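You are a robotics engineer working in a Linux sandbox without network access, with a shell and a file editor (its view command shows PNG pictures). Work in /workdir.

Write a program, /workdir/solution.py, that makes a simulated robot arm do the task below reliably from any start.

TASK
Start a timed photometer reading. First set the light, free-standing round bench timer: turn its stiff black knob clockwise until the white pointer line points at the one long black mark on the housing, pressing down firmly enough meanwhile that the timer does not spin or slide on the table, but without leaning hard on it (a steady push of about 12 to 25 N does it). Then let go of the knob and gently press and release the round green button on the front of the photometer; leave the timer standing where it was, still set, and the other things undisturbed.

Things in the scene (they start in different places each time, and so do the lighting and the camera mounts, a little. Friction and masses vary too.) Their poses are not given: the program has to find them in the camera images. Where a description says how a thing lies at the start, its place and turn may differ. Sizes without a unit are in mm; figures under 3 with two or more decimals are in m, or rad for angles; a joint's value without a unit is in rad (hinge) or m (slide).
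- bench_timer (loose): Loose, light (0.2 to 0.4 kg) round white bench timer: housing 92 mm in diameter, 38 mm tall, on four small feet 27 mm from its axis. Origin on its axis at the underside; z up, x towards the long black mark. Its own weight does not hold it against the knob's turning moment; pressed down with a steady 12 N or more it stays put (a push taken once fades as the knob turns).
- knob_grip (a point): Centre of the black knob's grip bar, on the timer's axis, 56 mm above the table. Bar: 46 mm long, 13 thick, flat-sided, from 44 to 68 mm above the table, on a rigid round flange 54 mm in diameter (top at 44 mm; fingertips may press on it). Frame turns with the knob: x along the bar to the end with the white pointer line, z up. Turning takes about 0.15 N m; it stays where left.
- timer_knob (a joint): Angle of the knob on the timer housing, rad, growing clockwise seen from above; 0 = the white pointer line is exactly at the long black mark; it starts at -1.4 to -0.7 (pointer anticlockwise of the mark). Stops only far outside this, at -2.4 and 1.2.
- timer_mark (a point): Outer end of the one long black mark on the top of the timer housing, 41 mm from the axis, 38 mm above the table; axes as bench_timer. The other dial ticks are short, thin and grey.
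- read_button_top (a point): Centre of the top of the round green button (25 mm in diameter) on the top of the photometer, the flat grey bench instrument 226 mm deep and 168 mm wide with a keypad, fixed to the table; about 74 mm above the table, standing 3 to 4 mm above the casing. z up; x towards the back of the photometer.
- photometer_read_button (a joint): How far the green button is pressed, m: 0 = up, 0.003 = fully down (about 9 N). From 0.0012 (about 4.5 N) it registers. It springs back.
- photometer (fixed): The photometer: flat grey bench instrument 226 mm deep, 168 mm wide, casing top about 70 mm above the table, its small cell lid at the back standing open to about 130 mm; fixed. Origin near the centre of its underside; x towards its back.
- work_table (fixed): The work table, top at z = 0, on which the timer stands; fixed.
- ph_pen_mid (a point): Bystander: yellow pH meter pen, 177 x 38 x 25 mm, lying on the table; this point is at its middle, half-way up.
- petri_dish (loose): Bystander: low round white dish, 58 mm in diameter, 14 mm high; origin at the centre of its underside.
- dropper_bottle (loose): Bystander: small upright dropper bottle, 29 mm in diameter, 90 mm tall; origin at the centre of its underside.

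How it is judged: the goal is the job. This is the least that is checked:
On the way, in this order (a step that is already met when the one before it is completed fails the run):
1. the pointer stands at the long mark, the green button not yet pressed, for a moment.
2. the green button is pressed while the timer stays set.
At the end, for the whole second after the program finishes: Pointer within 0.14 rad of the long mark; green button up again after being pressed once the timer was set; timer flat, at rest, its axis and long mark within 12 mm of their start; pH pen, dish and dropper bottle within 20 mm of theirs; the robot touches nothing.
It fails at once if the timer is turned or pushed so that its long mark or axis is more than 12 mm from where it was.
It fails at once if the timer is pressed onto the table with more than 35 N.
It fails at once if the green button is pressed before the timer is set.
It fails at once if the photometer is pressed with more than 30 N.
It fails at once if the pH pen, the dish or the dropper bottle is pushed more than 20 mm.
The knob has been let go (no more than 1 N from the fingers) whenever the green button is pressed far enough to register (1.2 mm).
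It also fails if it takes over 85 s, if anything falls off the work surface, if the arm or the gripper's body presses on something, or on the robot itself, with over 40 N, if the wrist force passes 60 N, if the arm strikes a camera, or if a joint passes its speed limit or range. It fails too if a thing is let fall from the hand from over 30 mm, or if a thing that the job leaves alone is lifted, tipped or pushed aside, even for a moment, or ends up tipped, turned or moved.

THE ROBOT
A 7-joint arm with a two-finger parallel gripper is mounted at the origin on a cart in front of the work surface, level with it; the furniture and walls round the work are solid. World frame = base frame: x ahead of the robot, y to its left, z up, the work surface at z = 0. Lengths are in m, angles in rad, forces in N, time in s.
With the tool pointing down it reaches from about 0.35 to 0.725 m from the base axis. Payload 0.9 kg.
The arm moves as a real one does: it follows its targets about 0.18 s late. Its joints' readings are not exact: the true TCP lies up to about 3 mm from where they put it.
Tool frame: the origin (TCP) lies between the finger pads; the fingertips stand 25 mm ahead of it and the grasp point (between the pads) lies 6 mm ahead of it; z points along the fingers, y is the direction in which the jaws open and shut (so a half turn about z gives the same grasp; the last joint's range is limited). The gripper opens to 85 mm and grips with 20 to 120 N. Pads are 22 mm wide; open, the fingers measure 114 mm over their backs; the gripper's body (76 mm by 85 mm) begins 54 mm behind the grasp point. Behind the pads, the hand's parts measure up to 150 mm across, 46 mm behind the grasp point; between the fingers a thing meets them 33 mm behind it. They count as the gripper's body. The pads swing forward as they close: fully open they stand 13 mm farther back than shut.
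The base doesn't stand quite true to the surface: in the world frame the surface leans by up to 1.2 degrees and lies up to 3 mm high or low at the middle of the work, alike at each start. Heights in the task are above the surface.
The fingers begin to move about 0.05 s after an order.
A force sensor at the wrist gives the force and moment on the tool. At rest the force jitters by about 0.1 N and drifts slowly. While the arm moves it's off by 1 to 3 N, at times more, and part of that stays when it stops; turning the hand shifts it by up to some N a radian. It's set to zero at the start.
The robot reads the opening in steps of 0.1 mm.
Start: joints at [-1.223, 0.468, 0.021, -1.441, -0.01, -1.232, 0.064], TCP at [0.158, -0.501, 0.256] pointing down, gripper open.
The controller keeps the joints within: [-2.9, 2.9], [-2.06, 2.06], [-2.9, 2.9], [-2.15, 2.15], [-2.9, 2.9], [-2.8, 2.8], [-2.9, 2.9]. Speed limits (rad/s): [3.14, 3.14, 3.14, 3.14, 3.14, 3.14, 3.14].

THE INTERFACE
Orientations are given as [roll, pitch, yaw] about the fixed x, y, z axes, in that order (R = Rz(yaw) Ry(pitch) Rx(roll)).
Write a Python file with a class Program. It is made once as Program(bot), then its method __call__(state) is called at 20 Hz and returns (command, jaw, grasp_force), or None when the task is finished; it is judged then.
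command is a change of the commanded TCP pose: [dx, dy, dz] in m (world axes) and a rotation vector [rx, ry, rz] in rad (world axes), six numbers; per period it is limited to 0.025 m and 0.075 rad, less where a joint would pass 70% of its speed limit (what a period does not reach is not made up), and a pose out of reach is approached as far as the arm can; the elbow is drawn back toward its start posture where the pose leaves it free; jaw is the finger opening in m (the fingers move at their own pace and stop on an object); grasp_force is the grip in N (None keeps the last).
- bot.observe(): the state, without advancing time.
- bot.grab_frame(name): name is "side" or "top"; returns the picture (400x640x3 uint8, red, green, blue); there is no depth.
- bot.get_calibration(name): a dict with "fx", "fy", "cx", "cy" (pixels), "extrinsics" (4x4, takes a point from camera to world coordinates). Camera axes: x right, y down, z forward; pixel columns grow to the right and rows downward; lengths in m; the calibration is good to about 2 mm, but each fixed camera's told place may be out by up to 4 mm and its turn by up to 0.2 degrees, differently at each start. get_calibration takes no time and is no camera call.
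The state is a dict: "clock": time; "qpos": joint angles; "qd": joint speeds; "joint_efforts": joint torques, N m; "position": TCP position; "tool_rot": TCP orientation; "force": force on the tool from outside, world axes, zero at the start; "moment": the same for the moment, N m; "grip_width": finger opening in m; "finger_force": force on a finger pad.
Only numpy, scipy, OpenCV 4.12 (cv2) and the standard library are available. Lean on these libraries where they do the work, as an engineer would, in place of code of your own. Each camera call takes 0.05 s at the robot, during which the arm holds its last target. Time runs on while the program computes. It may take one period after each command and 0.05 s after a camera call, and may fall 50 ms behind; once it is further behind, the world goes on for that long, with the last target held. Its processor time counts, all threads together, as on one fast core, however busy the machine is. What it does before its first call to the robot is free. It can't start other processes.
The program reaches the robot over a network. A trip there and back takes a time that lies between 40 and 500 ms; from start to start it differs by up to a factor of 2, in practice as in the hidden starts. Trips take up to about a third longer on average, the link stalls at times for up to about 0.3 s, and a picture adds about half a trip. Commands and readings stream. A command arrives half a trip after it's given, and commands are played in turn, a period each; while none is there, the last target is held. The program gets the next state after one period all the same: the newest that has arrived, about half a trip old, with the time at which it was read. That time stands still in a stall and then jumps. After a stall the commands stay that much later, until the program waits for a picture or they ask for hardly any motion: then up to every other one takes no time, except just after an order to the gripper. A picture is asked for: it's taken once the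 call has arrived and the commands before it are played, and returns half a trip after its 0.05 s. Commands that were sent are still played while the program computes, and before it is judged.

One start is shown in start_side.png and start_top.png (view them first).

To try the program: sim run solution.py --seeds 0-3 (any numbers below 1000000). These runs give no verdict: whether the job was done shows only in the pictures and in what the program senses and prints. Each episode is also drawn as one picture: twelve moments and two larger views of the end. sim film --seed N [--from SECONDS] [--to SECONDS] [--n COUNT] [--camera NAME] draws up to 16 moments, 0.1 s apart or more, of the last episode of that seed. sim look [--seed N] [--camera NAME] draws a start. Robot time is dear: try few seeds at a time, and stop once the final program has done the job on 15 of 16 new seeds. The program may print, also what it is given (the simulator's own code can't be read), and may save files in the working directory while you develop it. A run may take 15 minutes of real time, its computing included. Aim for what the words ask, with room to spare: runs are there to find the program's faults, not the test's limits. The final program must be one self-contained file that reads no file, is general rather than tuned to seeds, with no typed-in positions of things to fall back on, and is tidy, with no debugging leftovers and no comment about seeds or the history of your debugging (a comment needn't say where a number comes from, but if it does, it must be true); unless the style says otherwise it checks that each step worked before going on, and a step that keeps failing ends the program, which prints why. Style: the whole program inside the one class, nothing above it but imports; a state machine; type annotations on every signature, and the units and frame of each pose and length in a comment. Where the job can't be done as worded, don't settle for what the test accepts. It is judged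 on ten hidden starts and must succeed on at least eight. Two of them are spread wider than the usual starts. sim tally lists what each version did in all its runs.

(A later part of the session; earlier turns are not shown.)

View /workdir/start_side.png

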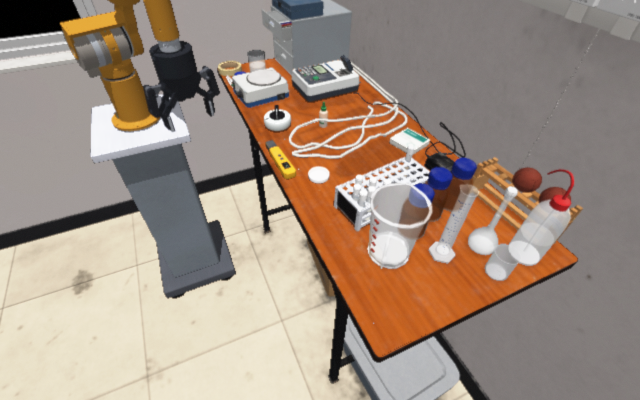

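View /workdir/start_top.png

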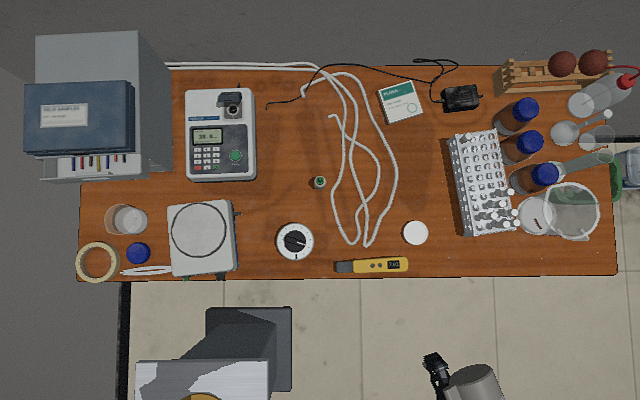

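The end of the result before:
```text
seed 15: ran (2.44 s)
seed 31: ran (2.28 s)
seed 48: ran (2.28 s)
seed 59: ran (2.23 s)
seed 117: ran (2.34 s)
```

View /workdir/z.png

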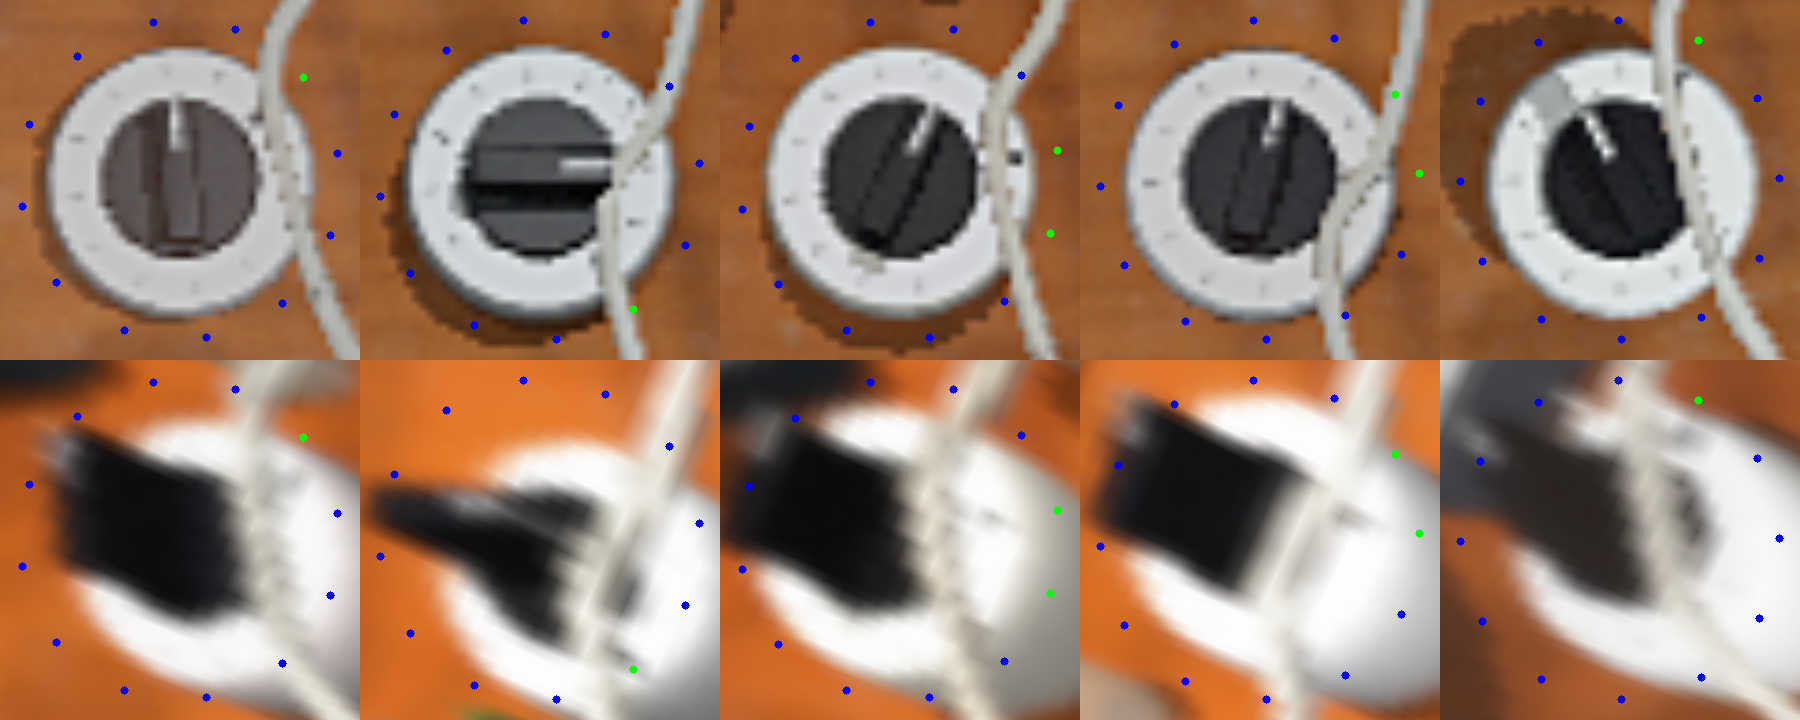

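```bash
cd /workdir; cat vis.py > exp.py; cat >> exp.py <<'E'
import pickle
wrap=lambda a,p=2*np.pi:(a+p/2)%p-p/2
class Program(V):
    def __init__(s,bot):
        s.bot=bot; st=bot.observe(); s.p=st['position'].copy(); s.yaw=st['tool_rot'][2]; s.jaw=.085; s.f=20; s.log=[]; s.g=s.run(); s.tag=0
    def __call__(s,st):
        s.st=st; s.log.append([st['clock'],s.tag,*s.p,s.yaw,s.jaw,*st['position'],st['tool_rot'][2],st['grip_width'],*st['force'],*st['moment'],st['finger_force'],*st['qpos']])
        c=next(s.g,None)
        if c is None or len(s.log)%20==0: np.save('data/log.npy',np.array(s.log))
        return c
    def step(s,d=(0,0,0),a=0):
        s.p=s.p+d; s.yaw+=a; return [*d,0,0,a],s.jaw,s.f
    def wait(s,t):
        for _ in range(int(t*20)): yield s.step()
    def move(s,p,yaw,T):
        p0,y0=s.p.copy(),s.yaw; n=int(T*20)
        for i in range(1,n+1):
            u=(1-np.cos(np.pi*i/n))/2
            yield s.step(p0+u*(np.array(p)-p0)-s.p,y0+u*(yaw-y0)-s.yaw)
    def probe(s,w):
        F=[]
        for _ in range(8): F.append(s.st['force']); yield s.step()
        f0=np.mean(F,0); ax=np.array([-np.sin(s.yaw),np.cos(s.yaw),0]); n=0
        while n<3 and s.jaw>w-.003:
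            s.jaw-=.0005; yield s.step(); f=(s.st['force']-f0)@ax
            n=n+1 if abs(f)>.35 else 0
            if n==1: wc=s.st['grip_width']
        off=-np.sign(f)*(wc-w)/2; print('probe',wc,f,off)
        return off*ax
    def run(s):
        cal=s.bot.get_calibration('top'); im=s.bot.grab_frame('top').astype('f4'); home=s.p.copy(); hy=s.yaw
        c,*_=s.timer(im,cal); p,_=s.pointer(im,cal,c); d=s.dial(im,cal,c); m=s.peak(d,d.argmax(),16); turn=wrap(m-p); b=s.button(im,cal)[0]
        az=np.arctan2(c[1],c[0]); y=az+wrap(p+turn/2-az,np.pi)-turn/2; print(c,p,m,turn,y,b)
        s.jaw=.07
        yield from s.move([*c,.2],y-np.pi/2,2.5)
        yield from s.move([*c,.078],s.yaw,1.5); yield from s.wait(.8); s.tag=1
        o=yield from s.probe(.046); s.jaw=.066; s.tag=2
        yield from s.move(s.p+o,s.yaw,.5)
        yield from s.move(s.p+[0,0,.003],y,1.6); s.jaw=.036; yield from s.wait(1); s.tag=3
        o=yield from s.probe(.013); s.jaw=.02; s.tag=4
        yield from s.move(s.p+o,s.yaw,.5); yield from s.wait(1); f0=s.st['force']; s.tag=5
        while s.st['force'][2]-f0[2]<10 and s.p[2]>.055: yield s.step((0,0,-.00012))
        yield from s.wait(1.5); s.tag=6
        while s.jaw>.006: s.jaw-=.0007; yield s.step()
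        s.jaw=0; s.f=40
        yield from s.wait(1.5); s.tag=7
        for i in range(80): yield s.step((0,0,np.clip((s.st['force'][2]-f0[2]-18)*5e-6,-1e-4,1e-4)),turn/80*(1-np.cos(2*np.pi*(i+.5)/80)))
        yield from s.wait(1); s.tag=8; s.jaw=.03; yield from s.wait(1)
        yield from s.move([*s.p[:2],.2],s.yaw,1.2); yield from s.move(home,hy,2.2); yield from s.wait(.4)
        im=s.bot.grab_frame('top').astype('f4');c,*_=s.timer(im,cal); p,_=s.pointer(im,cal,c); d=s.dial(im,cal,c); m=s.peak(d,d.argmax(),16);print(c,p,m,wrap(m-p))
        s.jaw=0; s.tag=9
        yield from s.move([*b,.2],0,2.5);yield from s.move([*b,.110],0,1.2); yield from s.wait(1);f0=s.st['force']; s.tag=10
        while s.st['force'][2]-f0[2]<9 and s.p[2]>.085: yield s.step((0,0,-.0002))
        yield from s.wait(1); yield from s.move([*b,.15],0,1.2); yield from s.wait(.5)
E
sim run exp.py --seeds 0; python3 -c "import matplotlib; print('mpl')"
```

```text
seed 0: ran (49.82 s)
  peaks (forces smoothed over 0.04 s; joint_speed as a share of its limit): {'wrist_N': 32.57, 'joint_speed': 0.37}
  printed:
    [ 0.45432907 -0.17566877] 0.389440534400541 5.796956848179521 -0.8756689934006054 0.38944053440054094 [ 0.57993333 -0.2061    ]
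    probe 0.049725 -1.196308490255389 0.0018624999999999996
    probe 0.014624999999999999 1.673751683473184 -0.0008124999999999999
    [ 0.45440374 -0.17582612] 5.859979277710126 5.823703529250304 -0.036275748459821955
seed 0 drawn, picture: /workdir/pics/film_14_0.png
1 run
Traceback (most recent call last):
  File "<string>", line 1, in <module>
    import matplotlib; print('mpl')
    ^^^^^^^^^^^^^^^^^
ModuleNotFoundError: No module named 'matplotlib'
```

View /workdir/pics/film_14_0.png

```bash
cd /workdir; cat > pl.py <<'E'
import numpy as np,sys
L=np.load(sys.argv[1]); st=dict(tuple(map(int,a.split(':'))) for a in sys.argv[2:])
for i,r in enumerate(L):
    k=st.get(int(r[1]))
    if k and i%k==0: print('%d %.2f t%d z%.2f e(%.2f %.2f %.2f) y%.3f/%.3f j%.1f/%.1f F(%.2f %.2f %.2f) M(%.2f %.2f %.3f) ff%.1f'%(i,r[0],r[1],r[4]*1e3,*((r[7:10]-r[2:5])*1e3),r[5],r[10],r[6]*1e3,r[11]*1e3,*r[12:19]))
E
python3 pl.py data/log.npy 0:10 1:2 2:8 3:2 4:8 5:4 6:3 7:4 8:8 9:15 10:3
```

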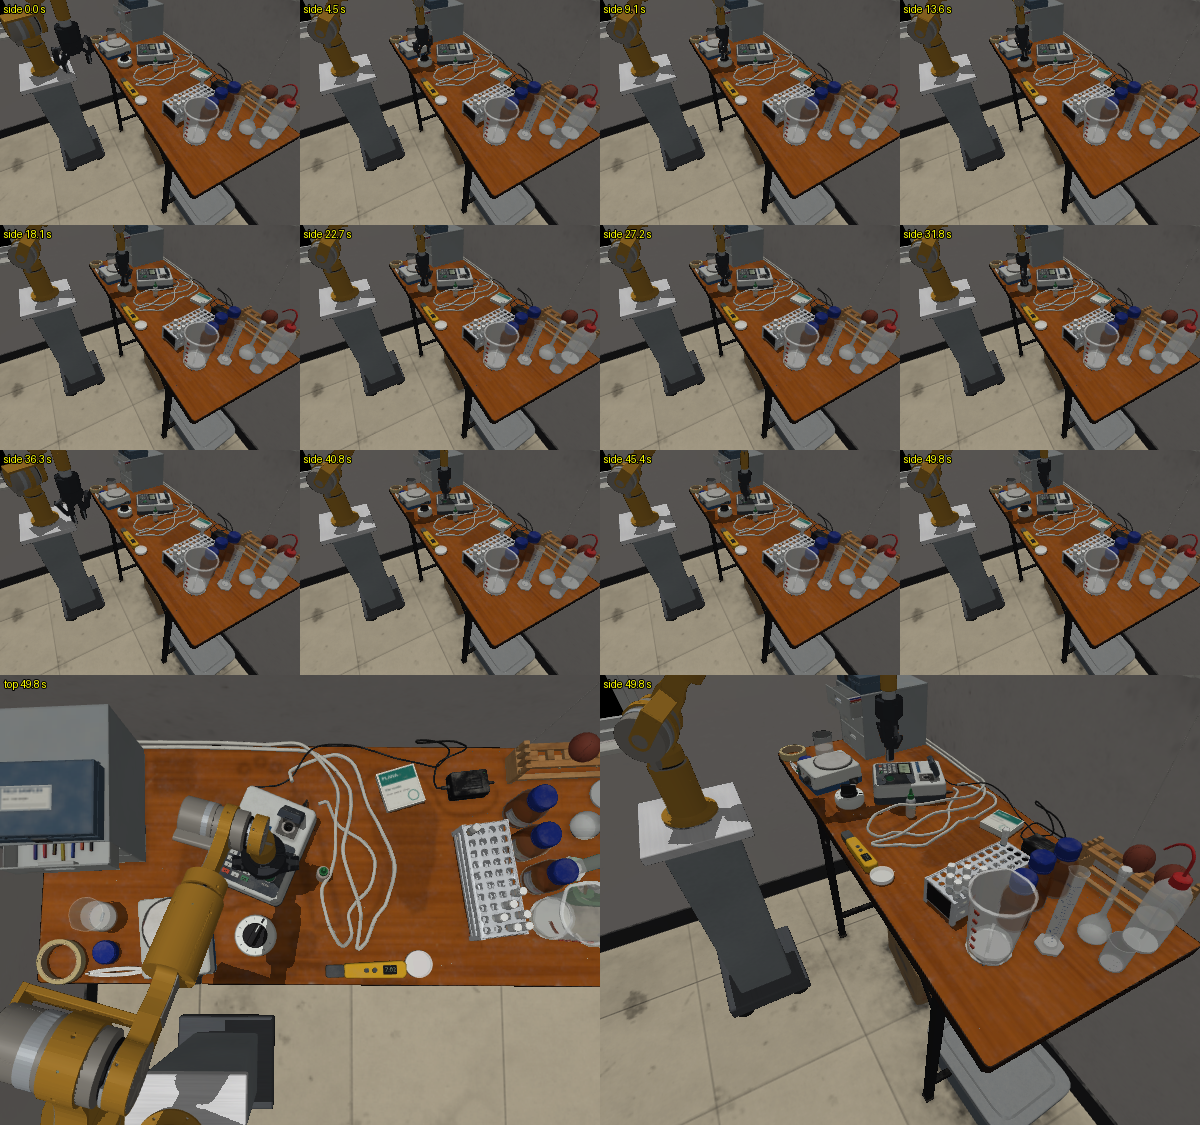

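```text
0 0.00 t0 z255.67 e(0.00 0.00 0.00) y-1.265/-1.265 j85.0/85.4 F(0.00 0.00 0.00) M(-0.00 -0.00 -0.006) ff0.0
10 0.64 t0 z250.36 e(-23.45 -26.03 4.06) y-1.257/-1.265 j70.0/70.0 F(-0.49 0.50 0.17) M(-0.01 0.02 -0.002) ff0.0
20 1.14 t0 z236.44 e(-49.51 -55.01 10.06) y-1.236/-1.250 j70.0/70.0 F(0.00 0.52 0.16) M(-0.02 0.00 0.006) ff0.0
30 1.65 t0 z219.23 e(-56.27 -62.21 11.34) y-1.210/-1.231 j70.0/70.0 F(0.11 0.72 1.35) M(0.01 0.00 -0.001) ff0.0
40 2.14 t0 z205.32 e(-44.56 -47.97 10.95) y-1.189/-1.206 j70.0/70.0 F(-0.96 1.02 0.33) M(0.01 -0.00 -0.006) ff0.0
50 2.65 t0 z200.00 e(-13.23 -13.19 3.78) y-1.181/-1.186 j70.0/70.0 F(0.38 0.17 0.09) M(0.03 -0.01 -0.007) ff0.0
60 3.15 t0 z169.50 e(1.73 -1.39 26.34) y-1.181/-1.181 j70.0/70.0 F(0.26 -0.06 0.15) M(0.02 -0.02 0.005) ff0.0
70 3.65 t0 z108.50 e(0.35 -0.43 37.67) y-1.181/-1.182 j70.0/70.0 F(-0.71 -0.10 -0.50) M(0.01 0.01 0.012) ff0.0
80 4.14 t0 z78.00 e(0.06 -0.29 14.11) y-1.181/-1.181 j70.0/70.0 F(-0.08 -1.03 -0.53) M(0.00 -0.00 0.001) ff0.0
90 4.65 t0 z78.00 e(-0.15 -0.24 0.80) y-1.181/-1.181 j70.0/70.0 F(-0.08 0.09 -0.08) M(0.00 0.01 -0.003) ff0.0
98 5.05 t1 z78.00 e(-1.22 0.10 0.03) y-1.181/-1.181 j70.0/70.0 F(-0.43 0.05 -0.10) M(0.01 0.01 0.016) ff0.0
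100 5.15 t1 z78.00 e(-0.82 -0.03 0.18) y-1.181/-1.181 j70.0/70.0 F(-0.64 -0.09 -0.35) M(-0.01 0.02 -0.005) ff0.0
102 5.25 t1 z78.00 e(-0.33 -0.18 0.38) y-1.181/-1.181 j70.0/70.0 F(-0.28 -0.36 0.13) M(-0.01 0.02 0.001) ff0.0
104 5.35 t1 z78.00 e(-0.07 -0.27 0.48) y-1.181/-1.181 j70.0/70.0 F(-0.17 0.15 0.20) M(-0.01 -0.00 -0.008) ff0.0
106 5.44 t1 z78.00 e(0.09 -0.31 0.53) y-1.181/-1.181 j69.0/70.0 F(-0.38 0.08 0.10) M(0.01 0.02 0.015) ff0.0
108 5.55 t1 z78.00 e(0.21 -0.35 0.56) y-1.181/-1.181 j68.0/69.6 F(-0.22 0.01 0.18) M(0.00 0.01 0.000) ff0.0
110 5.65 t1 z78.00 e(0.28 -0.38 0.58) y-1.181/-1.181 j67.0/68.7 F(-0.36 0.09 0.06) M(-0.01 0.03 -0.004) ff0.0
112 5.75 t1 z78.00 e(0.34 -0.40 0.60) y-1.181/-1.181 j66.0/67.6 F(-0.21 -0.02 -0.06) M(0.00 0.02 0.009) ff0.0
114 5.85 t1 z78.00 e(0.34 -0.40 0.61) y-1.181/-1.181 j65.0/66.7 F(-0.19 -0.04 -0.08) M(0.02 0.03 -0.002) ff0.0
116 5.94 t1 z78.00 e(0.21 -0.36 0.61) y-1.181/-1.181 j64.0/65.8 F(-0.13 0.03 -0.10) M(-0.01 0.00 0.009) ff0.0
118 6.04 t1 z78.00 e(0.16 -0.34 0.61) y-1.181/-1.181 j63.0/64.8 F(-0.11 -0.03 -0.02) M(0.00 -0.01 -0.010) ff0.0
120 6.14 t1 z78.00 e(0.12 -0.33 0.61) y-1.181/-1.181 j62.0/63.8 F(-0.21 0.04 -0.04) M(-0.01 0.00 -0.008) ff0.0
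122 6.25 t1 z78.00 e(0.10 -0.32 0.61) y-1.181/-1.181 j61.0/62.7 F(-0.26 0.05 -0.04) M(0.00 0.01 -0.008) ff0.0
124 6.33 t1 z78.00 e(0.09 -0.32 0.61) y-1.181/-1.181 j60.0/62.0 F(-0.19 -0.01 -0.06) M(0.01 -0.01 -0.004) ff0.0
126 6.45 t1 z78.00 e(0.08 -0.31 0.61) y-1.181/-1.181 j59.0/60.6 F(-0.23 0.08 -0.08) M(0.01 -0.01 -0.009) ff0.0
128 6.55 t1 z78.00 e(0.07 -0.31 0.61) y-1.181/-1.181 j58.0/59.7 F(-0.22 0.00 -0.06) M(-0.01 0.01 -0.004) ff0.0
130 6.64 t1 z78.00 e(0.06 -0.31 0.61) y-1.181/-1.181 j57.0/58.7 F(-0.12 -0.02 -0.01) M(0.02 0.00 0.003) ff0.0
132 6.75 t1 z78.00 e(0.06 -0.31 0.61) y-1.181/-1.181 j56.0/57.7 F(-0.12 0.11 0.04) M(0.00 0.02 -0.006) ff0.0
134 6.84 t1 z78.00 e(0.06 -0.31 0.61) y-1.181/-1.181 j55.0/56.7 F(-0.21 0.08 -0.07) M(0.00 -0.01 0.002) ff0.0
136 6.94 t1 z78.00 e(0.06 -0.31 0.61) y-1.181/-1.181 j54.0/55.8 F(-0.19 0.07 -0.09) M(0.01 -0.00 0.012) ff0.0
138 7.05 t1 z78.00 e(0.06 -0.31 0.61) y-1.181/-1.181 j53.0/54.6 F(-0.18 -0.01 -0.02) M(-0.01 0.02 0.025) ff0.0
140 7.15 t1 z78.00 e(0.06 -0.31 0.61) y-1.181/-1.181 j52.0/53.7 F(-0.25 0.06 -0.10) M(0.01 0.01 -0.000) ff0.0
142 7.25 t1 z78.00 e(0.06 -0.31 0.61) y-1.181/-1.181 j51.0/52.7 F(-0.26 0.05 -0.14) M(-0.01 0.01 -0.009) ff0.0
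144 7.35 t1 z78.00 e(0.06 -0.31 0.62) y-1.181/-1.181 j50.0/51.7 F(-0.13 0.18 0.06) M(0.01 0.01 -0.005) ff0.0
146 7.44 t1 z78.00 e(0.06 -0.31 0.61) y-1.181/-1.181 j49.0/50.8 F(-0.25 0.07 -0.10) M(0.01 0.01 -0.001) ff0.0
148 7.55 t1 z78.00 e(-0.18 -0.43 0.63) y-1.181/-1.181 j48.0/49.7 F(-1.12 -0.25 1.25) M(-0.08 0.22 0.005) ff0.6
150 7.63 t1 z78.00 e(-0.45 -0.57 0.65) y-1.181/-1.182 j47.0/49.0 F(-1.52 -0.27 1.40) M(-0.07 0.27 -0.007) ff0.6
152 7.74 t2 z78.00 e(-0.96 -0.81 0.68) y-1.181/-1.182 j66.0/47.9 F(-3.31 -0.72 3.44) M(-0.22 0.65 -0.013) ff1.6
160 8.15 t2 z78.00 e(-0.70 -0.18 0.54) y-1.181/-1.180 j66.0/66.0 F(-0.31 0.09 -0.01) M(0.00 -0.00 0.005) ff0.0
168 8.55 t2 z78.44 e(0.40 -0.38 0.12) y-0.951/-1.156 j66.0/66.0 F(-0.26 -0.20 -0.17) M(0.01 0.04 -0.011) ff0.0
176 8.95 t2 z79.50 e(0.78 0.13 -1.82) y-0.396/-0.829 j66.0/66.0 F(-2.34 -0.82 -0.54) M(-0.01 0.04 0.006) ff0.0
184 9.34 t2 z80.56 e(0.92 0.10 -1.88) y0.159/-0.273 j66.0/66.0 F(-1.16 -0.21 -0.08) M(-0.03 0.06 0.016) ff0.0
192 9.75 t2 z81.00 e(1.79 -0.00 -1.29) y0.389/0.227 j66.0/66.0 F(-2.03 -1.58 -0.02) M(-0.04 0.09 0.005) ff0.0
200 10.14 t2 z81.00 e(0.36 -0.30 -0.89) y0.389/0.378 j36.0/37.0 F(-1.86 -1.07 -0.44) M(-0.05 0.05 0.030) ff0.0
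208 10.54 t2 z81.00 e(-0.22 -0.27 0.93) y0.389/0.383 j36.0/36.0 F(-1.79 -1.51 0.06) M(-0.06 0.09 0.023) ff0.0
214 10.84 t3 z81.00 e(0.26 -0.49 2.17) y0.389/0.383 j36.0/36.0 F(-2.05 -1.54 -0.10) M(-0.04 0.06 0.032) ff0.0
216 10.94 t3 z81.00 e(0.08 -0.40 1.66) y0.389/0.383 j36.0/36.0 F(-1.93 -1.59 -0.11) M(-0.05 0.07 0.029) ff0.0
218 11.05 t3 z81.00 e(-0.11 -0.32 1.13) y0.389/0.383 j36.0/36.0 F(-1.79 -1.36 -0.04) M(-0.03 0.07 0.030) ff0.0
220 11.14 t3 z81.00 e(-0.18 -0.29 0.88) y0.389/0.383 j36.0/36.0 F(-2.29 -1.51 0.01) M(-0.04 0.09 0.021) ff0.0
222 11.25 t3 z81.00 e(-0.07 -0.29 0.74) y0.389/0.383 j35.0/36.0 F(-2.06 -1.45 -0.09) M(-0.07 0.07 0.030) ff0.0
224 11.33 t3 z81.00 e(-0.04 -0.29 0.68) y0.389/0.383 j34.0/36.0 F(-2.20 -1.49 -0.13) M(-0.05 0.07 0.028) ff0.0
226 11.44 t3 z81.00 e(-0.00 -0.29 0.64) y0.389/0.383 j33.0/34.7 F(-2.11 -1.54 -0.20) M(-0.05 0.07 0.026) ff0.0
228 11.55 t3 z81.00 e(0.02 -0.30 0.63) y0.389/0.383 j32.0/33.7 F(-2.04 -1.36 -0.07) M(-0.05 0.08 0.008) ff0.0
230 11.65 t3 z81.00 e(0.04 -0.30 0.62) y0.389/0.383 j31.0/32.6 F(-2.13 -1.37 -0.01) M(-0.06 0.07 0.036) ff0.0
232 11.74 t3 z81.00 e(0.06 -0.31 0.61) y0.389/0.383 j30.0/31.8 F(-2.08 -1.53 -0.13) M(-0.06 0.08 0.042) ff0.0
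234 11.84 t3 z81.00 e(0.09 -0.31 0.61) y0.389/0.383 j29.0/30.8 F(-2.17 -1.55 -0.14) M(-0.06 0.06 0.032) ff0.0
236 11.95 t3 z81.00 e(0.13 -0.32 0.61) y0.389/0.383 j28.0/29.7 F(-2.00 -1.49 -0.22) M(-0.06 0.08 0.031) ff0.0
238 12.05 t3 z81.00 e(0.16 -0.33 0.61) y0.389/0.383 j27.0/28.7 F(-2.17 -1.43 -0.17) M(-0.04 0.08 0.026) ff0.0
240 12.14 t3 z81.00 e(0.20 -0.34 0.61) y0.389/0.383 j26.0/27.8 F(-2.04 -1.46 -0.23) M(-0.04 0.06 0.031) ff0.0
242 12.25 t3 z81.00 e(0.24 -0.35 0.61) y0.389/0.383 j25.0/26.7 F(-2.03 -1.36 -0.14) M(-0.04 0.06 0.011) ff0.0
244 12.34 t3 z81.00 e(0.28 -0.36 0.61) y0.389/0.383 j24.0/25.7 F(-2.03 -1.43 -0.13) M(-0.05 0.06 0.033) ff0.0
246 12.45 t3 z81.00 e(0.33 -0.37 0.61) y0.389/0.383 j23.0/24.7 F(-2.21 -1.44 -0.04) M(-0.04 0.07 0.024) ff0.0
248 12.53 t3 z81.00 e(0.36 -0.38 0.61) y0.389/0.383 j22.0/24.0 F(-2.08 -1.26 -0.02) M(-0.05 0.08 0.040) ff0.0
250 12.65 t3 z81.00 e(0.42 -0.40 0.61) y0.389/0.383 j21.0/22.7 F(-2.04 -1.38 -0.01) M(-0.06 0.08 0.006) ff0.0
252 12.74 t3 z81.00 e(0.34 -0.38 0.62) y0.389/0.383 j20.0/21.8 F(-2.10 -1.50 0.07) M(-0.06 0.06 0.027) ff0.0
254 12.85 t3 z81.00 e(0.22 -0.35 0.61) y0.389/0.383 j19.0/20.7 F(-2.13 -1.39 -0.04) M(-0.05 0.06 0.012) ff0.0
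256 12.95 t3 z81.00 e(0.16 -0.33 0.61) y0.389/0.383 j18.0/19.7 F(-2.10 -1.43 -0.03) M(-0.05 0.07 0.030) ff0.0
258 13.05 t3 z81.00 e(0.13 -0.32 0.61) y0.389/0.383 j17.0/18.7 F(-2.02 -1.45 -0.04) M(-0.03 0.07 0.020) ff0.0
260 13.14 t3 z81.00 e(0.10 -0.32 0.61) y0.389/0.383 j16.0/17.8 F(-1.92 -1.43 0.02) M(-0.04 0.05 0.041) ff0.0
262 13.24 t3 z81.00 e(0.09 -0.31 0.61) y0.389/0.383 j15.0/16.8 F(-2.00 -1.42 -0.04) M(-0.03 0.06 0.011) ff0.0
264 13.35 t3 z81.00 e(0.07 -0.31 0.61) y0.389/0.383 j14.0/15.7 F(-1.99 -1.43 0.03) M(-0.04 0.06 0.016) ff0.0
266 13.45 t3 z81.00 e(0.01 -0.21 0.59) y0.389/0.383 j13.0/14.6 F(-2.40 -0.43 0.69) M(0.11 0.12 0.008) ff0.4
268 13.55 t3 z81.00 e(-0.08 0.07 0.58) y0.389/0.383 j12.0/13.7 F(-2.75 -0.04 1.65) M(0.18 0.21 -0.020) ff3.0
272 13.74 t4 z81.00 e(-0.17 0.05 0.67) y0.389/0.383 j20.0/13.0 F(-2.88 -1.00 -0.06) M(0.04 0.25 -0.004) ff8.0
280 14.15 t4 z81.00 e(0.04 -0.12 0.61) y0.389/0.383 j20.0/20.0 F(-2.16 -1.14 0.05) M(-0.03 0.07 0.024) ff0.0
288 14.55 t4 z81.00 e(0.07 -0.31 0.61) y0.389/0.383 j20.0/20.0 F(-2.15 -1.35 0.04) M(-0.04 0.06 0.032) ff0.0
296 14.95 t4 z81.00 e(0.06 -0.31 0.61) y0.389/0.383 j20.0/20.0 F(-2.16 -1.38 -0.06) M(-0.06 0.05 -0.001) ff0.0
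300 15.14 t5 z80.76 e(0.06 -0.31 0.86) y0.389/0.383 j20.0/20.0 F(-2.15 -1.31 -0.03) M(-0.05 0.08 0.010) ff0.0
304 15.34 t5 z80.28 e(0.05 -0.31 1.27) y0.389/0.383 j20.0/20.0 F(-2.23 -1.41 -0.09) M(-0.03 0.08 0.022) ff0.0
308 15.54 t5 z79.80 e(-0.14 -0.24 1.35) y0.389/0.383 j20.0/20.0 F(-2.19 -1.50 0.03) M(-0.06 0.06 0.022) ff0.0
312 15.73 t5 z79.32 e(-0.37 -0.17 1.38) y0.389/0.383 j20.0/20.0 F(-1.84 -1.34 0.07) M(-0.06 0.06 0.027) ff0.0
316 15.94 t5 z78.84 e(-0.25 -0.21 1.36) y0.389/0.383 j20.0/20.0 F(-2.04 -1.26 -0.07) M(-0.04 0.07 0.020) ff0.0
320 16.15 t5 z78.36 e(-0.07 -0.27 1.34) y0.389/0.383 j20.0/20.0 F(-2.00 -1.35 -0.05) M(-0.03 0.08 0.013) ff0.0
324 16.35 t5 z77.88 e(0.01 -0.29 1.35) y0.389/0.383 j20.0/20.0 F(-2.06 -1.41 0.10) M(-0.04 0.07 0.029) ff0.0
328 16.55 t5 z77.40 e(0.04 -0.30 1.34) y0.389/0.383 j20.0/20.0 F(-2.18 -1.27 0.01) M(-0.05 0.06 0.020) ff0.0
332 16.75 t5 z76.92 e(0.05 -0.30 1.34) y0.389/0.383 j20.0/20.0 F(-2.18 -1.24 0.10) M(-0.06 0.07 0.027) ff0.0
336 16.95 t5 z76.44 e(0.06 -0.31 1.34) y0.389/0.383 j20.0/20.0 F(-2.00 -1.50 0.07) M(-0.05 0.06 0.014) ff0.0
340 17.13 t5 z75.96 e(0.06 -0.31 1.39) y0.389/0.383 j20.0/20.0 F(-2.05 -1.34 0.26) M(-0.05 0.06 0.014) ff0.0
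344 17.35 t5 z75.48 e(0.06 -0.31 1.34) y0.389/0.383 j20.0/20.0 F(-2.05 -1.47 -0.09) M(-0.04 0.06 0.020) ff0.0
348 17.55 t5 z75.00 e(0.06 -0.31 1.34) y0.389/0.383 j20.0/20.0 F(-2.02 -1.40 -0.19) M(-0.06 0.08 0.022) ff0.0
352 17.75 t5 z74.52 e(0.06 -0.31 1.34) y0.389/0.383 j20.0/20.0 F(-2.17 -1.51 -0.13) M(-0.04 0.07 0.021) ff0.0
356 17.95 t5 z74.04 e(0.06 -0.31 1.34) y0.389/0.383 j20.0/20.0 F(-2.17 -1.22 0.08) M(-0.05 0.07 0.025) ff0.0
360 18.15 t5 z73.56 e(0.06 -0.31 1.34) y0.389/0.383 j20.0/20.0 F(-2.13 -1.47 -0.01) M(-0.04 0.06 0.008) ff0.0
364 18.35 t5 z73.08 e(0.06 -0.31 1.34) y0.389/0.383 j20.0/20.0 F(-2.00 -1.52 0.06) M(-0.05 0.07 0.023) ff0.0
368 18.54 t5 z72.60 e(0.06 -0.31 1.36) y0.389/0.383 j20.0/20.0 F(-2.13 -1.52 0.17) M(-0.04 0.05 0.015) ff0.0
372 18.75 t5 z72.12 e(0.06 -0.31 1.34) y0.389/0.383 j20.0/20.0 F(-2.06 -1.55 0.11) M(-0.06 0.08 0.010) ff0.0
376 18.94 t5 z71.64 e(0.06 -0.31 1.37) y0.389/0.383 j20.0/20.0 F(-1.95 -1.54 0.09) M(-0.05 0.06 0.009) ff0.0
380 19.15 t5 z71.16 e(0.08 -0.31 1.36) y0.389/0.383 j20.0/20.0 F(-1.99 -1.62 0.10) M(-0.04 0.06 0.015) ff0.0
384 19.34 t5 z70.68 e(0.11 -0.32 1.39) y0.389/0.383 j20.0/20.0 F(-2.06 -1.49 -0.16) M(-0.05 0.06 0.013) ff0.0
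388 19.53 t5 z70.20 e(0.13 -0.33 1.42) y0.389/0.383 j20.0/20.0 F(-2.12 -1.50 -0.02) M(-0.05 0.07 0.020) ff0.0
392 19.74 t5 z69.72 e(0.18 -0.34 1.42) y0.389/0.383 j20.0/20.0 F(-2.15 -1.47 0.15) M(-0.05 0.07 0.023) ff0.0
396 19.94 t5 z69.24 e(0.22 -0.36 1.43) y0.389/0.383 j20.0/20.0 F(-2.05 -1.45 0.10) M(-0.07 0.07 0.009) ff0.0
400 20.15 t5 z68.76 e(0.28 -0.38 1.38) y0.389/0.383 j20.0/20.0 F(-1.91 -1.57 0.22) M(-0.02 0.07 0.021) ff0.0
404 20.35 t5 z68.28 e(0.34 -0.39 1.38) y0.389/0.383 j20.0/20.0 F(-2.05 -1.38 0.10) M(-0.04 0.05 0.024) ff0.0
408 20.55 t5 z67.80 e(0.40 -0.42 1.42) y0.389/0.383 j20.0/20.0 F(-2.02 -1.48 0.02) M(-0.04 0.05 0.032) ff0.0
412 20.74 t5 z67.32 e(0.47 -0.44 1.48) y0.389/0.383 j20.0/20.0 F(-2.12 -1.45 -0.15) M(-0.05 0.06 0.001) ff0.0
416 20.95 t5 z66.84 e(0.54 -0.46 1.49) y0.389/0.383 j20.0/20.0 F(-2.06 -1.43 0.12) M(-0.04 0.06 0.013) ff0.0
420 21.15 t5 z66.36 e(0.61 -0.48 1.52) y0.389/0.383 j20.0/20.0 F(-1.89 -1.30 0.12) M(-0.04 0.07 0.007) ff0.0
424 21.35 t5 z65.88 e(0.56 -0.47 1.50) y0.389/0.383 j20.0/20.0 F(-2.02 -1.44 0.20) M(-0.05 0.07 0.012) ff0.0
428 21.54 t5 z65.40 e(0.19 -0.35 1.36) y0.389/0.383 j20.0/20.0 F(-2.16 -1.30 0.21) M(-0.04 0.07 0.031) ff0.0
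432 21.74 t5 z64.92 e(0.23 -0.41 1.65) y0.389/0.383 j20.0/20.0 F(-2.67 -0.83 4.20) M(0.01 0.16 0.022) ff2.1
436 21.95 t5 z64.44 e(0.29 -0.50 2.00) y0.389/0.383 j20.0/20.0 F(-3.44 -0.15 8.64) M(0.08 0.31 0.006) ff4.3
440 22.15 t5 z64.20 e(0.34 -0.57 2.15) y0.389/0.383 j20.0/20.0 F(-4.16 0.41 11.96) M(0.11 0.41 0.019) ff6.0
444 22.15 t5 z64.20 e(0.34 -0.57 2.15) y0.389/0.383 j20.0/20.0 F(-4.16 0.41 11.96) M(0.11 0.41 0.019) ff6.0
448 22.55 t5 z64.20 e(0.38 -0.62 2.08) y0.389/0.383 j20.0/20.0 F(-4.52 0.69 14.35) M(0.16 0.50 -0.010) ff7.2
452 22.75 t5 z64.20 e(0.37 -0.62 2.08) y0.389/0.383 j20.0/20.0 F(-4.32 0.73 14.58) M(0.14 0.46 -0.007) ff7.3
456 22.95 t5 z64.20 e(0.36 -0.61 2.08) y0.389/0.383 j20.0/20.0 F(-4.26 0.70 14.73) M(0.16 0.44 -0.013) ff7.3
460 23.15 t5 z64.20 e(0.35 -0.61 2.07) y0.389/0.383 j20.0/20.0 F(-4.14 0.69 14.76) M(0.16 0.42 0.027) ff7.4
464 23.34 t5 z64.20 e(0.35 -0.61 2.07) y0.389/0.383 j20.0/20.0 F(-4.02 0.61 14.85) M(0.15 0.41 0.004) ff7.4
468 23.55 t5 z64.20 e(0.34 -0.60 2.07) y0.389/0.383 j20.0/20.0 F(-3.97 0.62 15.02) M(0.14 0.39 0.004) ff7.4
471 23.69 t6 z64.20 e(0.33 -0.60 2.07) y0.389/0.383 j17.9/20.0 F(-3.97 0.51 15.01) M(0.14 0.38 0.016) ff7.5
474 23.81 t6 z64.20 e(0.51 -1.06 2.13) y0.389/0.383 j15.8/18.6 F(-2.92 -1.08 14.34) M(-0.17 0.23 -0.004) ff7.1
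477 23.99 t6 z64.20 e(0.58 -1.28 2.18) y0.389/0.382 j13.7/16.1 F(-5.21 1.66 19.60) M(0.26 0.64 -0.082) ff11.4
480 24.06 t6 z64.20 e(0.50 -0.97 2.16) y0.389/0.382 j11.6/15.3 F(-6.39 2.62 21.21) M(0.45 0.82 -0.070) ff11.6
483 24.30 t6 z64.20 e(0.21 -0.22 2.16) y0.389/0.382 j9.5/13.3 F(-7.36 4.58 26.05) M(0.86 1.11 -0.100) ff13.4
486 24.45 t6 z64.20 e(0.18 -0.12 2.17) y0.389/0.382 j7.4/12.9 F(-7.73 5.29 27.69) M(1.01 1.15 -0.159) ff20.1
489 24.60 t6 z64.20 e(0.18 -0.12 2.16) y0.389/0.382 j5.3/12.9 F(-7.68 5.11 27.73) M(0.95 1.17 -0.155) ff20.1
492 24.74 t6 z64.20 e(0.19 -0.11 2.17) y0.389/0.382 j0.0/12.9 F(-7.83 4.81 27.66) M(0.94 1.17 -0.159) ff20.1
495 24.90 t6 z64.20 e(0.19 -0.10 2.16) y0.389/0.382 j0.0/12.9 F(-7.80 4.70 27.56) M(0.90 1.18 -0.152) ff20.1
498 25.05 t6 z64.20 e(0.18 0.01 2.20) y0.389/0.382 j0.0/12.2 F(-8.02 5.04 31.22) M(0.95 1.21 -0.152) ff45.9
501 25.20 t6 z64.20 e(0.18 0.01 2.20) y0.389/0.382 j0.0/12.2 F(-8.09 5.09 31.30) M(0.96 1.21 -0.141) ff45.9
504 25.35 t6 z64.20 e(0.18 0.01 2.20) y0.389/0.382 j0.0/12.2 F(-8.19 5.04 31.27) M(0.95 1.20 -0.155) ff45.9
507 25.50 t6 z64.20 e(0.18 0.01 2.20) y0.389/0.382 j0.0/12.2 F(-8.13 5.18 31.23) M(0.95 1.21 -0.166) ff45.9
510 25.64 t6 z64.20 e(0.18 0.01 2.20) y0.389/0.382 j0.0/12.2 F(-8.16 5.18 31.20) M(0.96 1.21 -0.157) ff45.9
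513 25.80 t6 z64.20 e(0.17 0.01 2.21) y0.389/0.382 j0.0/12.2 F(-7.79 4.88 30.28) M(0.93 1.12 -0.141) ff45.7
516 25.95 t6 z64.20 e(0.16 0.03 2.22) y0.389/0.382 j0.0/12.2 F(-7.54 4.80 29.82) M(0.88 1.09 -0.158) ff45.5
519 26.10 t6 z64.20 e(0.16 0.02 2.22) y0.389/0.382 j0.0/12.2 F(-7.52 4.69 29.66) M(0.88 1.08 -0.148) ff45.5
520 26.14 t7 z64.26 e(0.16 0.03 2.16) y0.389/0.382 j0.0/12.2 F(-7.44 4.72 29.45) M(0.90 1.04 -0.156) ff45.5
524 26.34 t7 z64.48 e(0.16 0.03 1.94) y0.388/0.382 j0.0/12.2 F(-7.37 4.64 29.21) M(0.88 1.06 -0.157) ff45.4
528 26.54 t7 z64.70 e(0.14 0.04 1.73) y0.381/0.382 j0.0/12.2 F(-6.94 4.44 28.57) M(0.83 0.98 -0.132) ff45.3
532 26.75 t7 z64.89 e(0.10 0.08 1.58) y0.366/0.379 j0.0/12.2 F(-5.55 3.32 24.97) M(0.66 0.66 -0.034) ff44.1
536 26.92 t7 z64.98 e(0.06 0.16 1.57) y0.339/0.371 j0.0/12.2 F(-3.20 1.90 18.14) M(0.32 0.19 0.158) ff43.7
540 27.15 t7 z64.98 e(0.08 0.11 1.61) y0.299/0.351 j0.0/12.2 F(-2.64 1.27 15.65) M(0.25 0.09 0.158) ff43.0
544 27.34 t7 z64.93 e(0.10 0.07 1.66) y0.245/0.339 j0.0/12.2 F(-2.80 1.67 15.62) M(0.24 0.14 0.163) ff43.0
548 27.55 t7 z64.89 e(0.15 -0.06 1.69) y0.178/0.304 j0.0/12.2 F(-3.56 1.95 16.45) M(0.31 0.29 0.169) ff43.2
552 27.75 t7 z64.87 e(0.20 -0.24 1.73) y0.101/0.254 j0.0/12.2 F(-3.78 1.37 16.97) M(0.22 0.27 0.166) ff43.3
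556 27.94 t7 z64.84 e(0.25 -0.46 1.76) y0.017/0.193 j0.0/12.2 F(-3.83 0.61 16.54) M(0.14 0.25 0.167) ff43.2
560 28.15 t7 z64.81 e(0.29 -0.73 1.81) y-0.070/0.116 j0.0/12.2 F(-2.85 0.87 15.53) M(0.05 0.22 0.180) ff43.2
564 28.35 t7 z64.77 e(0.30 -1.04 1.86) y-0.156/0.034 j0.0/12.2 F(-3.33 0.54 15.85) M(-0.08 0.21 0.183) ff44.0
568 28.42 t7 z64.73 e(0.31 -1.14 1.90) y-0.237/0.005 j0.0/12.2 F(-3.81 -0.07 16.47) M(-0.11 0.18 0.166) ff44.0
572 28.75 t7 z64.69 e(0.28 -1.66 1.96) y-0.310/-0.137 j0.0/12.2 F(-3.59 -0.66 16.06) M(-0.24 0.18 0.164) ff44.0
576 28.95 t7 z64.65 e(0.25 -1.90 2.01) y-0.370/-0.205 j0.0/12.2 F(-2.98 -0.47 15.94) M(-0.37 0.17 0.183) ff44.0
580 29.15 t7 z64.60 e(0.19 -2.15 2.06) y-0.417/-0.278 j0.0/12.2 F(-2.62 -1.61 15.84) M(-0.44 0.19 0.174) ff44.1
584 29.34 t7 z64.56 e(0.13 -2.37 2.11) y-0.451/-0.341 j0.0/12.2 F(-3.08 -1.18 16.24) M(-0.51 0.21 0.179) ff44.1
588 29.55 t7 z64.52 e(0.07 -2.55 2.15) y-0.472/-0.397 j0.0/12.2 F(-3.24 -1.32 15.80) M(-0.57 0.25 0.178) ff44.2
592 29.74 t7 z64.48 e(0.02 -2.67 2.19) y-0.482/-0.436 j0.0/12.2 F(-3.17 -2.00 16.07) M(-0.66 0.30 0.182) ff44.3
596 29.95 t7 z64.44 e(0.04 -2.66 2.24) y-0.486/-0.467 j0.0/12.2 F(-2.95 -1.59 15.73) M(-0.61 0.22 0.171) ff44.2
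600 30.15 t7 z64.41 e(0.14 -2.67 2.18) y-0.486/-0.483 j0.0/12.2 F(-6.03 -1.31 23.48) M(-0.49 0.77 0.177) ff45.6
604 30.35 t7 z64.41 e(0.28 -2.77 2.11) y-0.486/-0.490 j0.0/12.2 F(-8.11 0.25 29.50) M(-0.19 1.28 0.142) ff46.9
608 30.55 t7 z64.41 e(0.29 -2.76 2.11) y-0.486/-0.492 j0.0/12.2 F(-7.39 -0.56 28.59) M(-0.32 1.10 0.167) ff46.8
612 30.75 t7 z64.41 e(0.28 -2.74 2.12) y-0.486/-0.492 j0.0/12.2 F(-6.67 -0.81 27.74) M(-0.41 0.95 0.166) ff46.6
616 30.95 t7 z64.41 e(0.28 -2.74 2.11) y-0.486/-0.492 j0.0/12.2 F(-6.62 -0.91 27.77) M(-0.43 0.92 0.157) ff46.6
624 31.34 t8 z64.41 e(0.28 -2.73 2.10) y-0.486/-0.492 j30.0/12.2 F(-6.66 -0.92 27.86) M(-0.43 0.93 0.170) ff46.6
632 31.74 t8 z64.41 e(3.14 2.24 1.27) y-0.486/-0.491 j30.0/30.0 F(0.11 8.27 22.65) M(1.38 -0.12 0.001) ff11.2
640 32.13 t8 z64.99 e(3.15 2.28 0.67) y-0.486/-0.491 j30.0/30.0 F(0.04 8.00 22.74) M(1.32 -0.09 -0.013) ff11.3
648 32.53 t8 z106.26 e(3.12 2.27 -40.56) y-0.486/-0.491 j30.0/30.0 F(0.24 7.54 20.79) M(1.26 -0.14 -0.014) ff10.4
656 32.94 t8 z173.48 e(-2.07 0.48 -82.99) y-0.486/-0.493 j30.0/30.0 F(-1.38 -0.66 -0.82) M(-0.01 0.02 0.001) ff0.0
664 33.33 t8 z200.07 e(-0.51 0.46 -45.47) y-0.487/-0.493 j30.0/30.0 F(-0.81 -0.41 0.56) M(-0.01 0.03 0.002) ff0.0
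672 33.75 t8 z205.55 e(29.49 32.08 -8.07) y-0.564/-0.493 j30.0/30.0 F(-0.83 -0.26 -0.28) M(-0.00 0.02 0.008) ff0.0
680 34.14 t8 z218.11 e(79.26 84.27 -13.54) y-0.740/-0.539 j30.0/30.0 F(-0.34 -0.72 0.12) M(0.02 0.03 0.021) ff0.0
688 34.54 t8 z233.75 e(103.92 111.14 -18.30) y-0.958/-0.694 j30.0/30.0 F(-2.00 1.90 1.04) M(0.01 0.03 0.021) ff0.0
696 34.93 t8 z247.52 e(96.89 106.65 -16.96) y-1.151/-0.902 j30.0/30.0 F(-1.20 0.98 -0.76) M(0.02 0.01 0.010) ff0.0
704 35.33 t8 z255.04 e(58.65 65.66 -9.00) y-1.256/-1.108 j30.0/30.0 F(0.01 -0.40 0.85) M(-0.01 0.01 0.016) ff0.0
712 35.75 t8 z255.67 e(7.20 12.34 0.43) y-1.265/-1.249 j30.0/30.0 F(-0.42 0.54 -0.16) M(-0.01 0.03 -0.001) ff0.0
720 36.56 t9 z254.31 e(-9.73 -7.89 1.92) y-1.234/-1.270 j0.0/16.7 F(0.11 -0.16 0.07) M(-0.03 0.00 -0.004) ff0.0
735 37.32 t9 z236.44 e(-61.62 -43.95 8.88) y-0.828/-1.021 j0.0/0.0 F(-0.20 -0.68 -0.20) M(-0.01 0.02 0.000) ff0.0
750 38.07 t9 z211.47 e(-65.06 -45.23 10.95) y-0.261/-0.460 j0.0/0.0 F(-0.85 0.78 0.99) M(-0.00 0.04 0.019) ff0.0
765 38.81 t9 z200.00 e(-14.78 -9.34 3.97) y0.000/-0.049 j0.0/0.0 F(-1.35 -0.37 -0.10) M(-0.02 0.03 0.017) ff0.0
780 39.57 t9 z137.78 e(0.46 -0.53 31.44) y0.000/-0.006 j0.0/0.0 F(-2.32 -0.65 0.05) M(-0.02 0.07 0.022) ff0.0
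795 40.31 t9 z110.00 e(0.06 -0.30 1.54) y0.000/-0.006 j0.0/0.0 F(-1.76 -0.57 -0.08) M(-0.03 0.05 0.012) ff0.0
810 41.07 t10 z109.80 e(-0.24 -0.20 0.59) y0.000/-0.006 j0.0/0.0 F(-1.91 -0.78 0.22) M(-0.03 0.06 0.014) ff0.0
813 41.22 t10 z109.20 e(-0.04 -0.26 1.29) y0.000/-0.006 j0.0/0.0 F(-1.94 -0.74 0.15) M(-0.02 0.06 0.015) ff0.0
816 41.35 t10 z108.60 e(-0.11 -0.26 1.64) y0.000/-0.006 j0.0/0.0 F(-1.90 -0.69 -0.01) M(-0.03 0.06 0.019) ff0.0
819 41.51 t10 z108.00 e(-0.01 -0.29 1.68) y0.000/-0.006 j0.0/0.0 F(-1.89 -0.63 0.01) M(-0.01 0.06 0.028) ff0.0
822 41.67 t10 z107.40 e(0.02 -0.30 1.67) y0.000/-0.006 j0.0/0.0 F(-1.80 -0.71 0.03) M(-0.02 0.06 0.007) ff0.0
825 41.81 t10 z106.80 e(0.04 -0.30 1.72) y0.000/-0.006 j0.0/0.0 F(-2.04 -0.68 -0.06) M(-0.03 0.06 0.006) ff0.0
828 41.97 t10 z106.20 e(0.05 -0.30 1.69) y0.000/-0.006 j0.0/0.0 F(-1.85 -0.87 0.03) M(-0.01 0.07 0.017) ff0.0
831 42.12 t10 z105.60 e(0.05 -0.31 1.70) y0.000/-0.006 j0.0/0.0 F(-1.78 -0.77 0.00) M(-0.03 0.06 0.011) ff0.0
834 42.26 t10 z105.00 e(0.05 -0.31 1.73) y0.000/-0.006 j0.0/0.0 F(-1.67 -0.69 0.16) M(-0.01 0.06 0.029) ff0.0
837 42.42 t10 z104.40 e(0.05 -0.31 1.70) y0.000/-0.006 j0.0/0.0 F(-1.94 -0.83 -0.06) M(-0.02 0.06 0.028) ff0.0
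840 42.57 t10 z103.80 e(0.06 -0.31 1.72) y0.000/-0.006 j0.0/0.0 F(-2.06 -0.90 0.07) M(-0.04 0.06 0.007) ff0.0
843 42.72 t10 z103.20 e(0.05 -0.30 1.73) y0.000/-0.006 j0.0/0.0 F(-1.76 -0.82 0.15) M(-0.02 0.07 -0.002) ff0.0
846 42.86 t10 z102.60 e(0.05 -0.31 1.76) y0.000/-0.006 j0.0/0.0 F(-1.77 -0.58 0.10) M(-0.02 0.06 0.008) ff0.0
849 43.01 t10 z102.00 e(0.06 -0.31 1.77) y0.000/-0.006 j0.0/0.0 F(-1.89 -0.68 0.21) M(-0.03 0.05 0.017) ff0.0
852 43.16 t10 z101.40 e(0.08 -0.31 1.78) y0.000/-0.006 j0.0/0.0 F(-1.75 -0.58 0.05) M(-0.01 0.04 0.020) ff0.0
855 43.31 t10 z100.80 e(0.11 -0.33 1.80) y0.000/-0.006 j0.0/0.0 F(-1.76 -1.08 0.28) M(-0.02 0.05 0.012) ff0.0
858 43.47 t10 z100.20 e(0.15 -0.34 1.80) y0.000/-0.006 j0.0/0.0 F(-1.72 -0.71 -0.00) M(-0.03 0.05 0.008) ff0.0
861 43.60 t10 z99.60 e(0.19 -0.36 1.89) y0.000/-0.006 j0.0/0.0 F(-1.85 -0.73 0.05) M(-0.02 0.07 -0.001) ff0.0
864 43.77 t10 z99.00 e(0.26 -0.37 1.87) y0.000/-0.006 j0.0/0.0 F(-1.91 -0.82 0.33) M(-0.03 0.08 0.016) ff0.0
867 43.88 t10 z98.40 e(0.30 -0.39 2.06) y0.000/-0.006 j0.0/0.0 F(-1.76 -0.90 0.20) M(-0.02 0.06 0.005) ff0.0
870 44.07 t10 z97.80 e(0.38 -0.42 1.97) y0.000/-0.007 j0.0/0.0 F(-1.83 -0.90 0.07) M(-0.03 0.07 0.022) ff0.0
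873 44.21 t10 z97.20 e(0.44 -0.43 2.23) y0.000/-0.007 j0.0/0.0 F(-1.81 -0.84 0.12) M(-0.02 0.05 0.010) ff0.0
876 44.36 t10 z96.60 e(0.51 -0.46 2.36) y0.000/-0.007 j0.0/0.0 F(-2.09 -0.79 -0.08) M(-0.01 0.06 0.007) ff0.0
879 44.52 t10 z96.00 e(0.60 -0.49 2.40) y0.000/-0.007 j0.0/0.0 F(-1.68 -0.66 0.11) M(-0.02 0.07 0.017) ff0.0
882 44.65 t10 z95.40 e(0.63 -0.51 2.65) y0.000/-0.007 j0.0/-0.0 F(-2.31 -0.79 1.53) M(0.03 0.16 0.021) ff0.7
885 44.82 t10 z94.80 e(0.63 -0.53 2.68) y0.000/-0.007 j0.0/-0.0 F(-2.48 -0.33 2.94) M(0.04 0.16 0.019) ff1.4
888 44.97 t10 z94.20 e(0.62 -0.54 2.72) y0.000/-0.006 j0.0/-0.0 F(-2.28 -0.45 4.16) M(0.02 0.13 0.003) ff2.2
891 45.12 t10 z93.60 e(0.62 -0.55 2.75) y0.000/-0.006 j0.0/-0.0 F(-2.31 -0.41 5.88) M(0.03 0.14 0.021) ff2.9
894 45.26 t10 z93.00 e(0.63 -0.56 2.96) y0.000/-0.006 j0.0/-0.0 F(-2.66 -0.20 6.87) M(0.06 0.21 0.018) ff3.4
897 45.42 t10 z92.40 e(0.63 -0.58 3.14) y0.000/-0.006 j0.0/-0.0 F(-3.06 -0.01 7.86) M(0.13 0.27 0.006) ff3.9
900 45.56 t10 z91.80 e(0.64 -0.59 3.35) y0.000/-0.006 j0.0/-0.0 F(-3.50 -0.03 8.87) M(0.17 0.35 0.015) ff4.4
903 45.71 t10 z91.20 e(0.65 -0.60 3.86) y0.000/-0.006 j0.0/-0.0 F(-4.47 0.88 12.64) M(0.27 0.53 0.013) ff6.3
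906 45.86 t10 z91.20 e(0.66 -0.61 3.82) y0.000/-0.006 j0.0/-0.0 F(-5.35 1.50 15.66) M(0.39 0.71 0.023) ff7.8
909 46.02 t10 z91.20 e(0.66 -0.61 3.79) y0.000/-0.006 j0.0/-0.0 F(-6.08 1.98 18.44) M(0.50 0.88 0.010) ff9.2
912 46.17 t10 z91.20 e(0.66 -0.61 3.78) y0.000/-0.006 j0.0/-0.0 F(-6.33 2.14 19.18) M(0.51 0.90 0.022) ff9.6
915 46.31 t10 z91.20 e(0.66 -0.61 3.77) y0.000/-0.006 j0.0/-0.0 F(-6.18 2.08 19.30) M(0.50 0.89 0.019) ff9.7
918 46.47 t10 z91.20 e(0.66 -0.61 3.77) y0.000/-0.006 j0.0/-0.0 F(-5.90 2.07 19.55) M(0.49 0.86 0.020) ff9.8
921 46.61 t10 z91.20 e(0.65 -0.61 3.77) y0.000/-0.006 j0.0/-0.0 F(-5.90 1.97 19.63) M(0.49 0.83 0.020) ff9.8
924 46.77 t10 z91.45 e(0.65 -0.60 3.52) y0.000/-0.006 j0.0/-0.0 F(-5.79 1.94 19.86) M(0.48 0.81 0.012) ff9.9
927 46.92 t10 z95.14 e(0.64 -0.60 -0.17) y0.000/-0.006 j0.0/-0.0 F(-5.43 1.87 19.67) M(0.46 0.74 0.012) ff9.8
930 47.06 t10 z102.70 e(0.64 -0.59 -7.73) y0.000/-0.006 j0.0/-0.0 F(-5.03 1.58 19.13) M(0.39 0.64 0.016) ff9.6
933 47.20 t10 z112.99 e(0.56 -0.53 -17.76) y0.000/-0.006 j0.0/-0.0 F(0.98 -1.56 6.15) M(-0.19 -0.49 0.030) ff3.3
936 47.37 t10 z124.44 e(-2.65 0.49 -23.90) y0.000/-0.006 j0.0/0.0 F(-1.54 -0.70 -0.35) M(-0.02 0.09 0.026) ff0.0
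939 47.51 t10 z135.30 e(-1.58 -0.23 -22.77) y0.000/-0.007 j0.0/0.0 F(-1.75 -1.61 -0.05) M(-0.03 0.05 0.020) ff0.0
942 47.67 t10 z143.92 e(-0.39 -0.20 -17.54) y0.000/-0.006 j0.0/0.0 F(-1.94 -0.86 -0.52) M(-0.02 0.06 0.020) ff0.0
945 47.82 t10 z149.00 e(0.26 0.56 -11.91) y0.000/-0.005 j0.0/0.0 F(-1.10 -0.69 -0.10) M(-0.03 0.06 0.004) ff0.0
948 47.96 t10 z150.00 e(0.22 0.07 -5.36) y0.000/-0.006 j0.0/0.0 F(-1.37 -0.33 0.29) M(-0.01 0.05 0.030) ff0.0
951 48.12 t10 z150.00 e(0.13 -0.24 -0.88) y0.000/-0.006 j0.0/0.0 F(-1.86 -0.72 -0.21) M(-0.05 0.05 0.034) ff0.0
954 48.26 t10 z150.00 e(0.00 -0.29 0.12) y0.000/-0.006 j0.0/0.0 F(-1.88 -0.90 0.02) M(-0.03 0.05 0.017) ff0.0
957 48.42 t10 z150.00 e(-0.03 -0.29 0.37) y0.000/-0.006 j0.0/0.0 F(-1.85 -0.83 -0.05) M(-0.03 0.06 0.016) ff0.0
```

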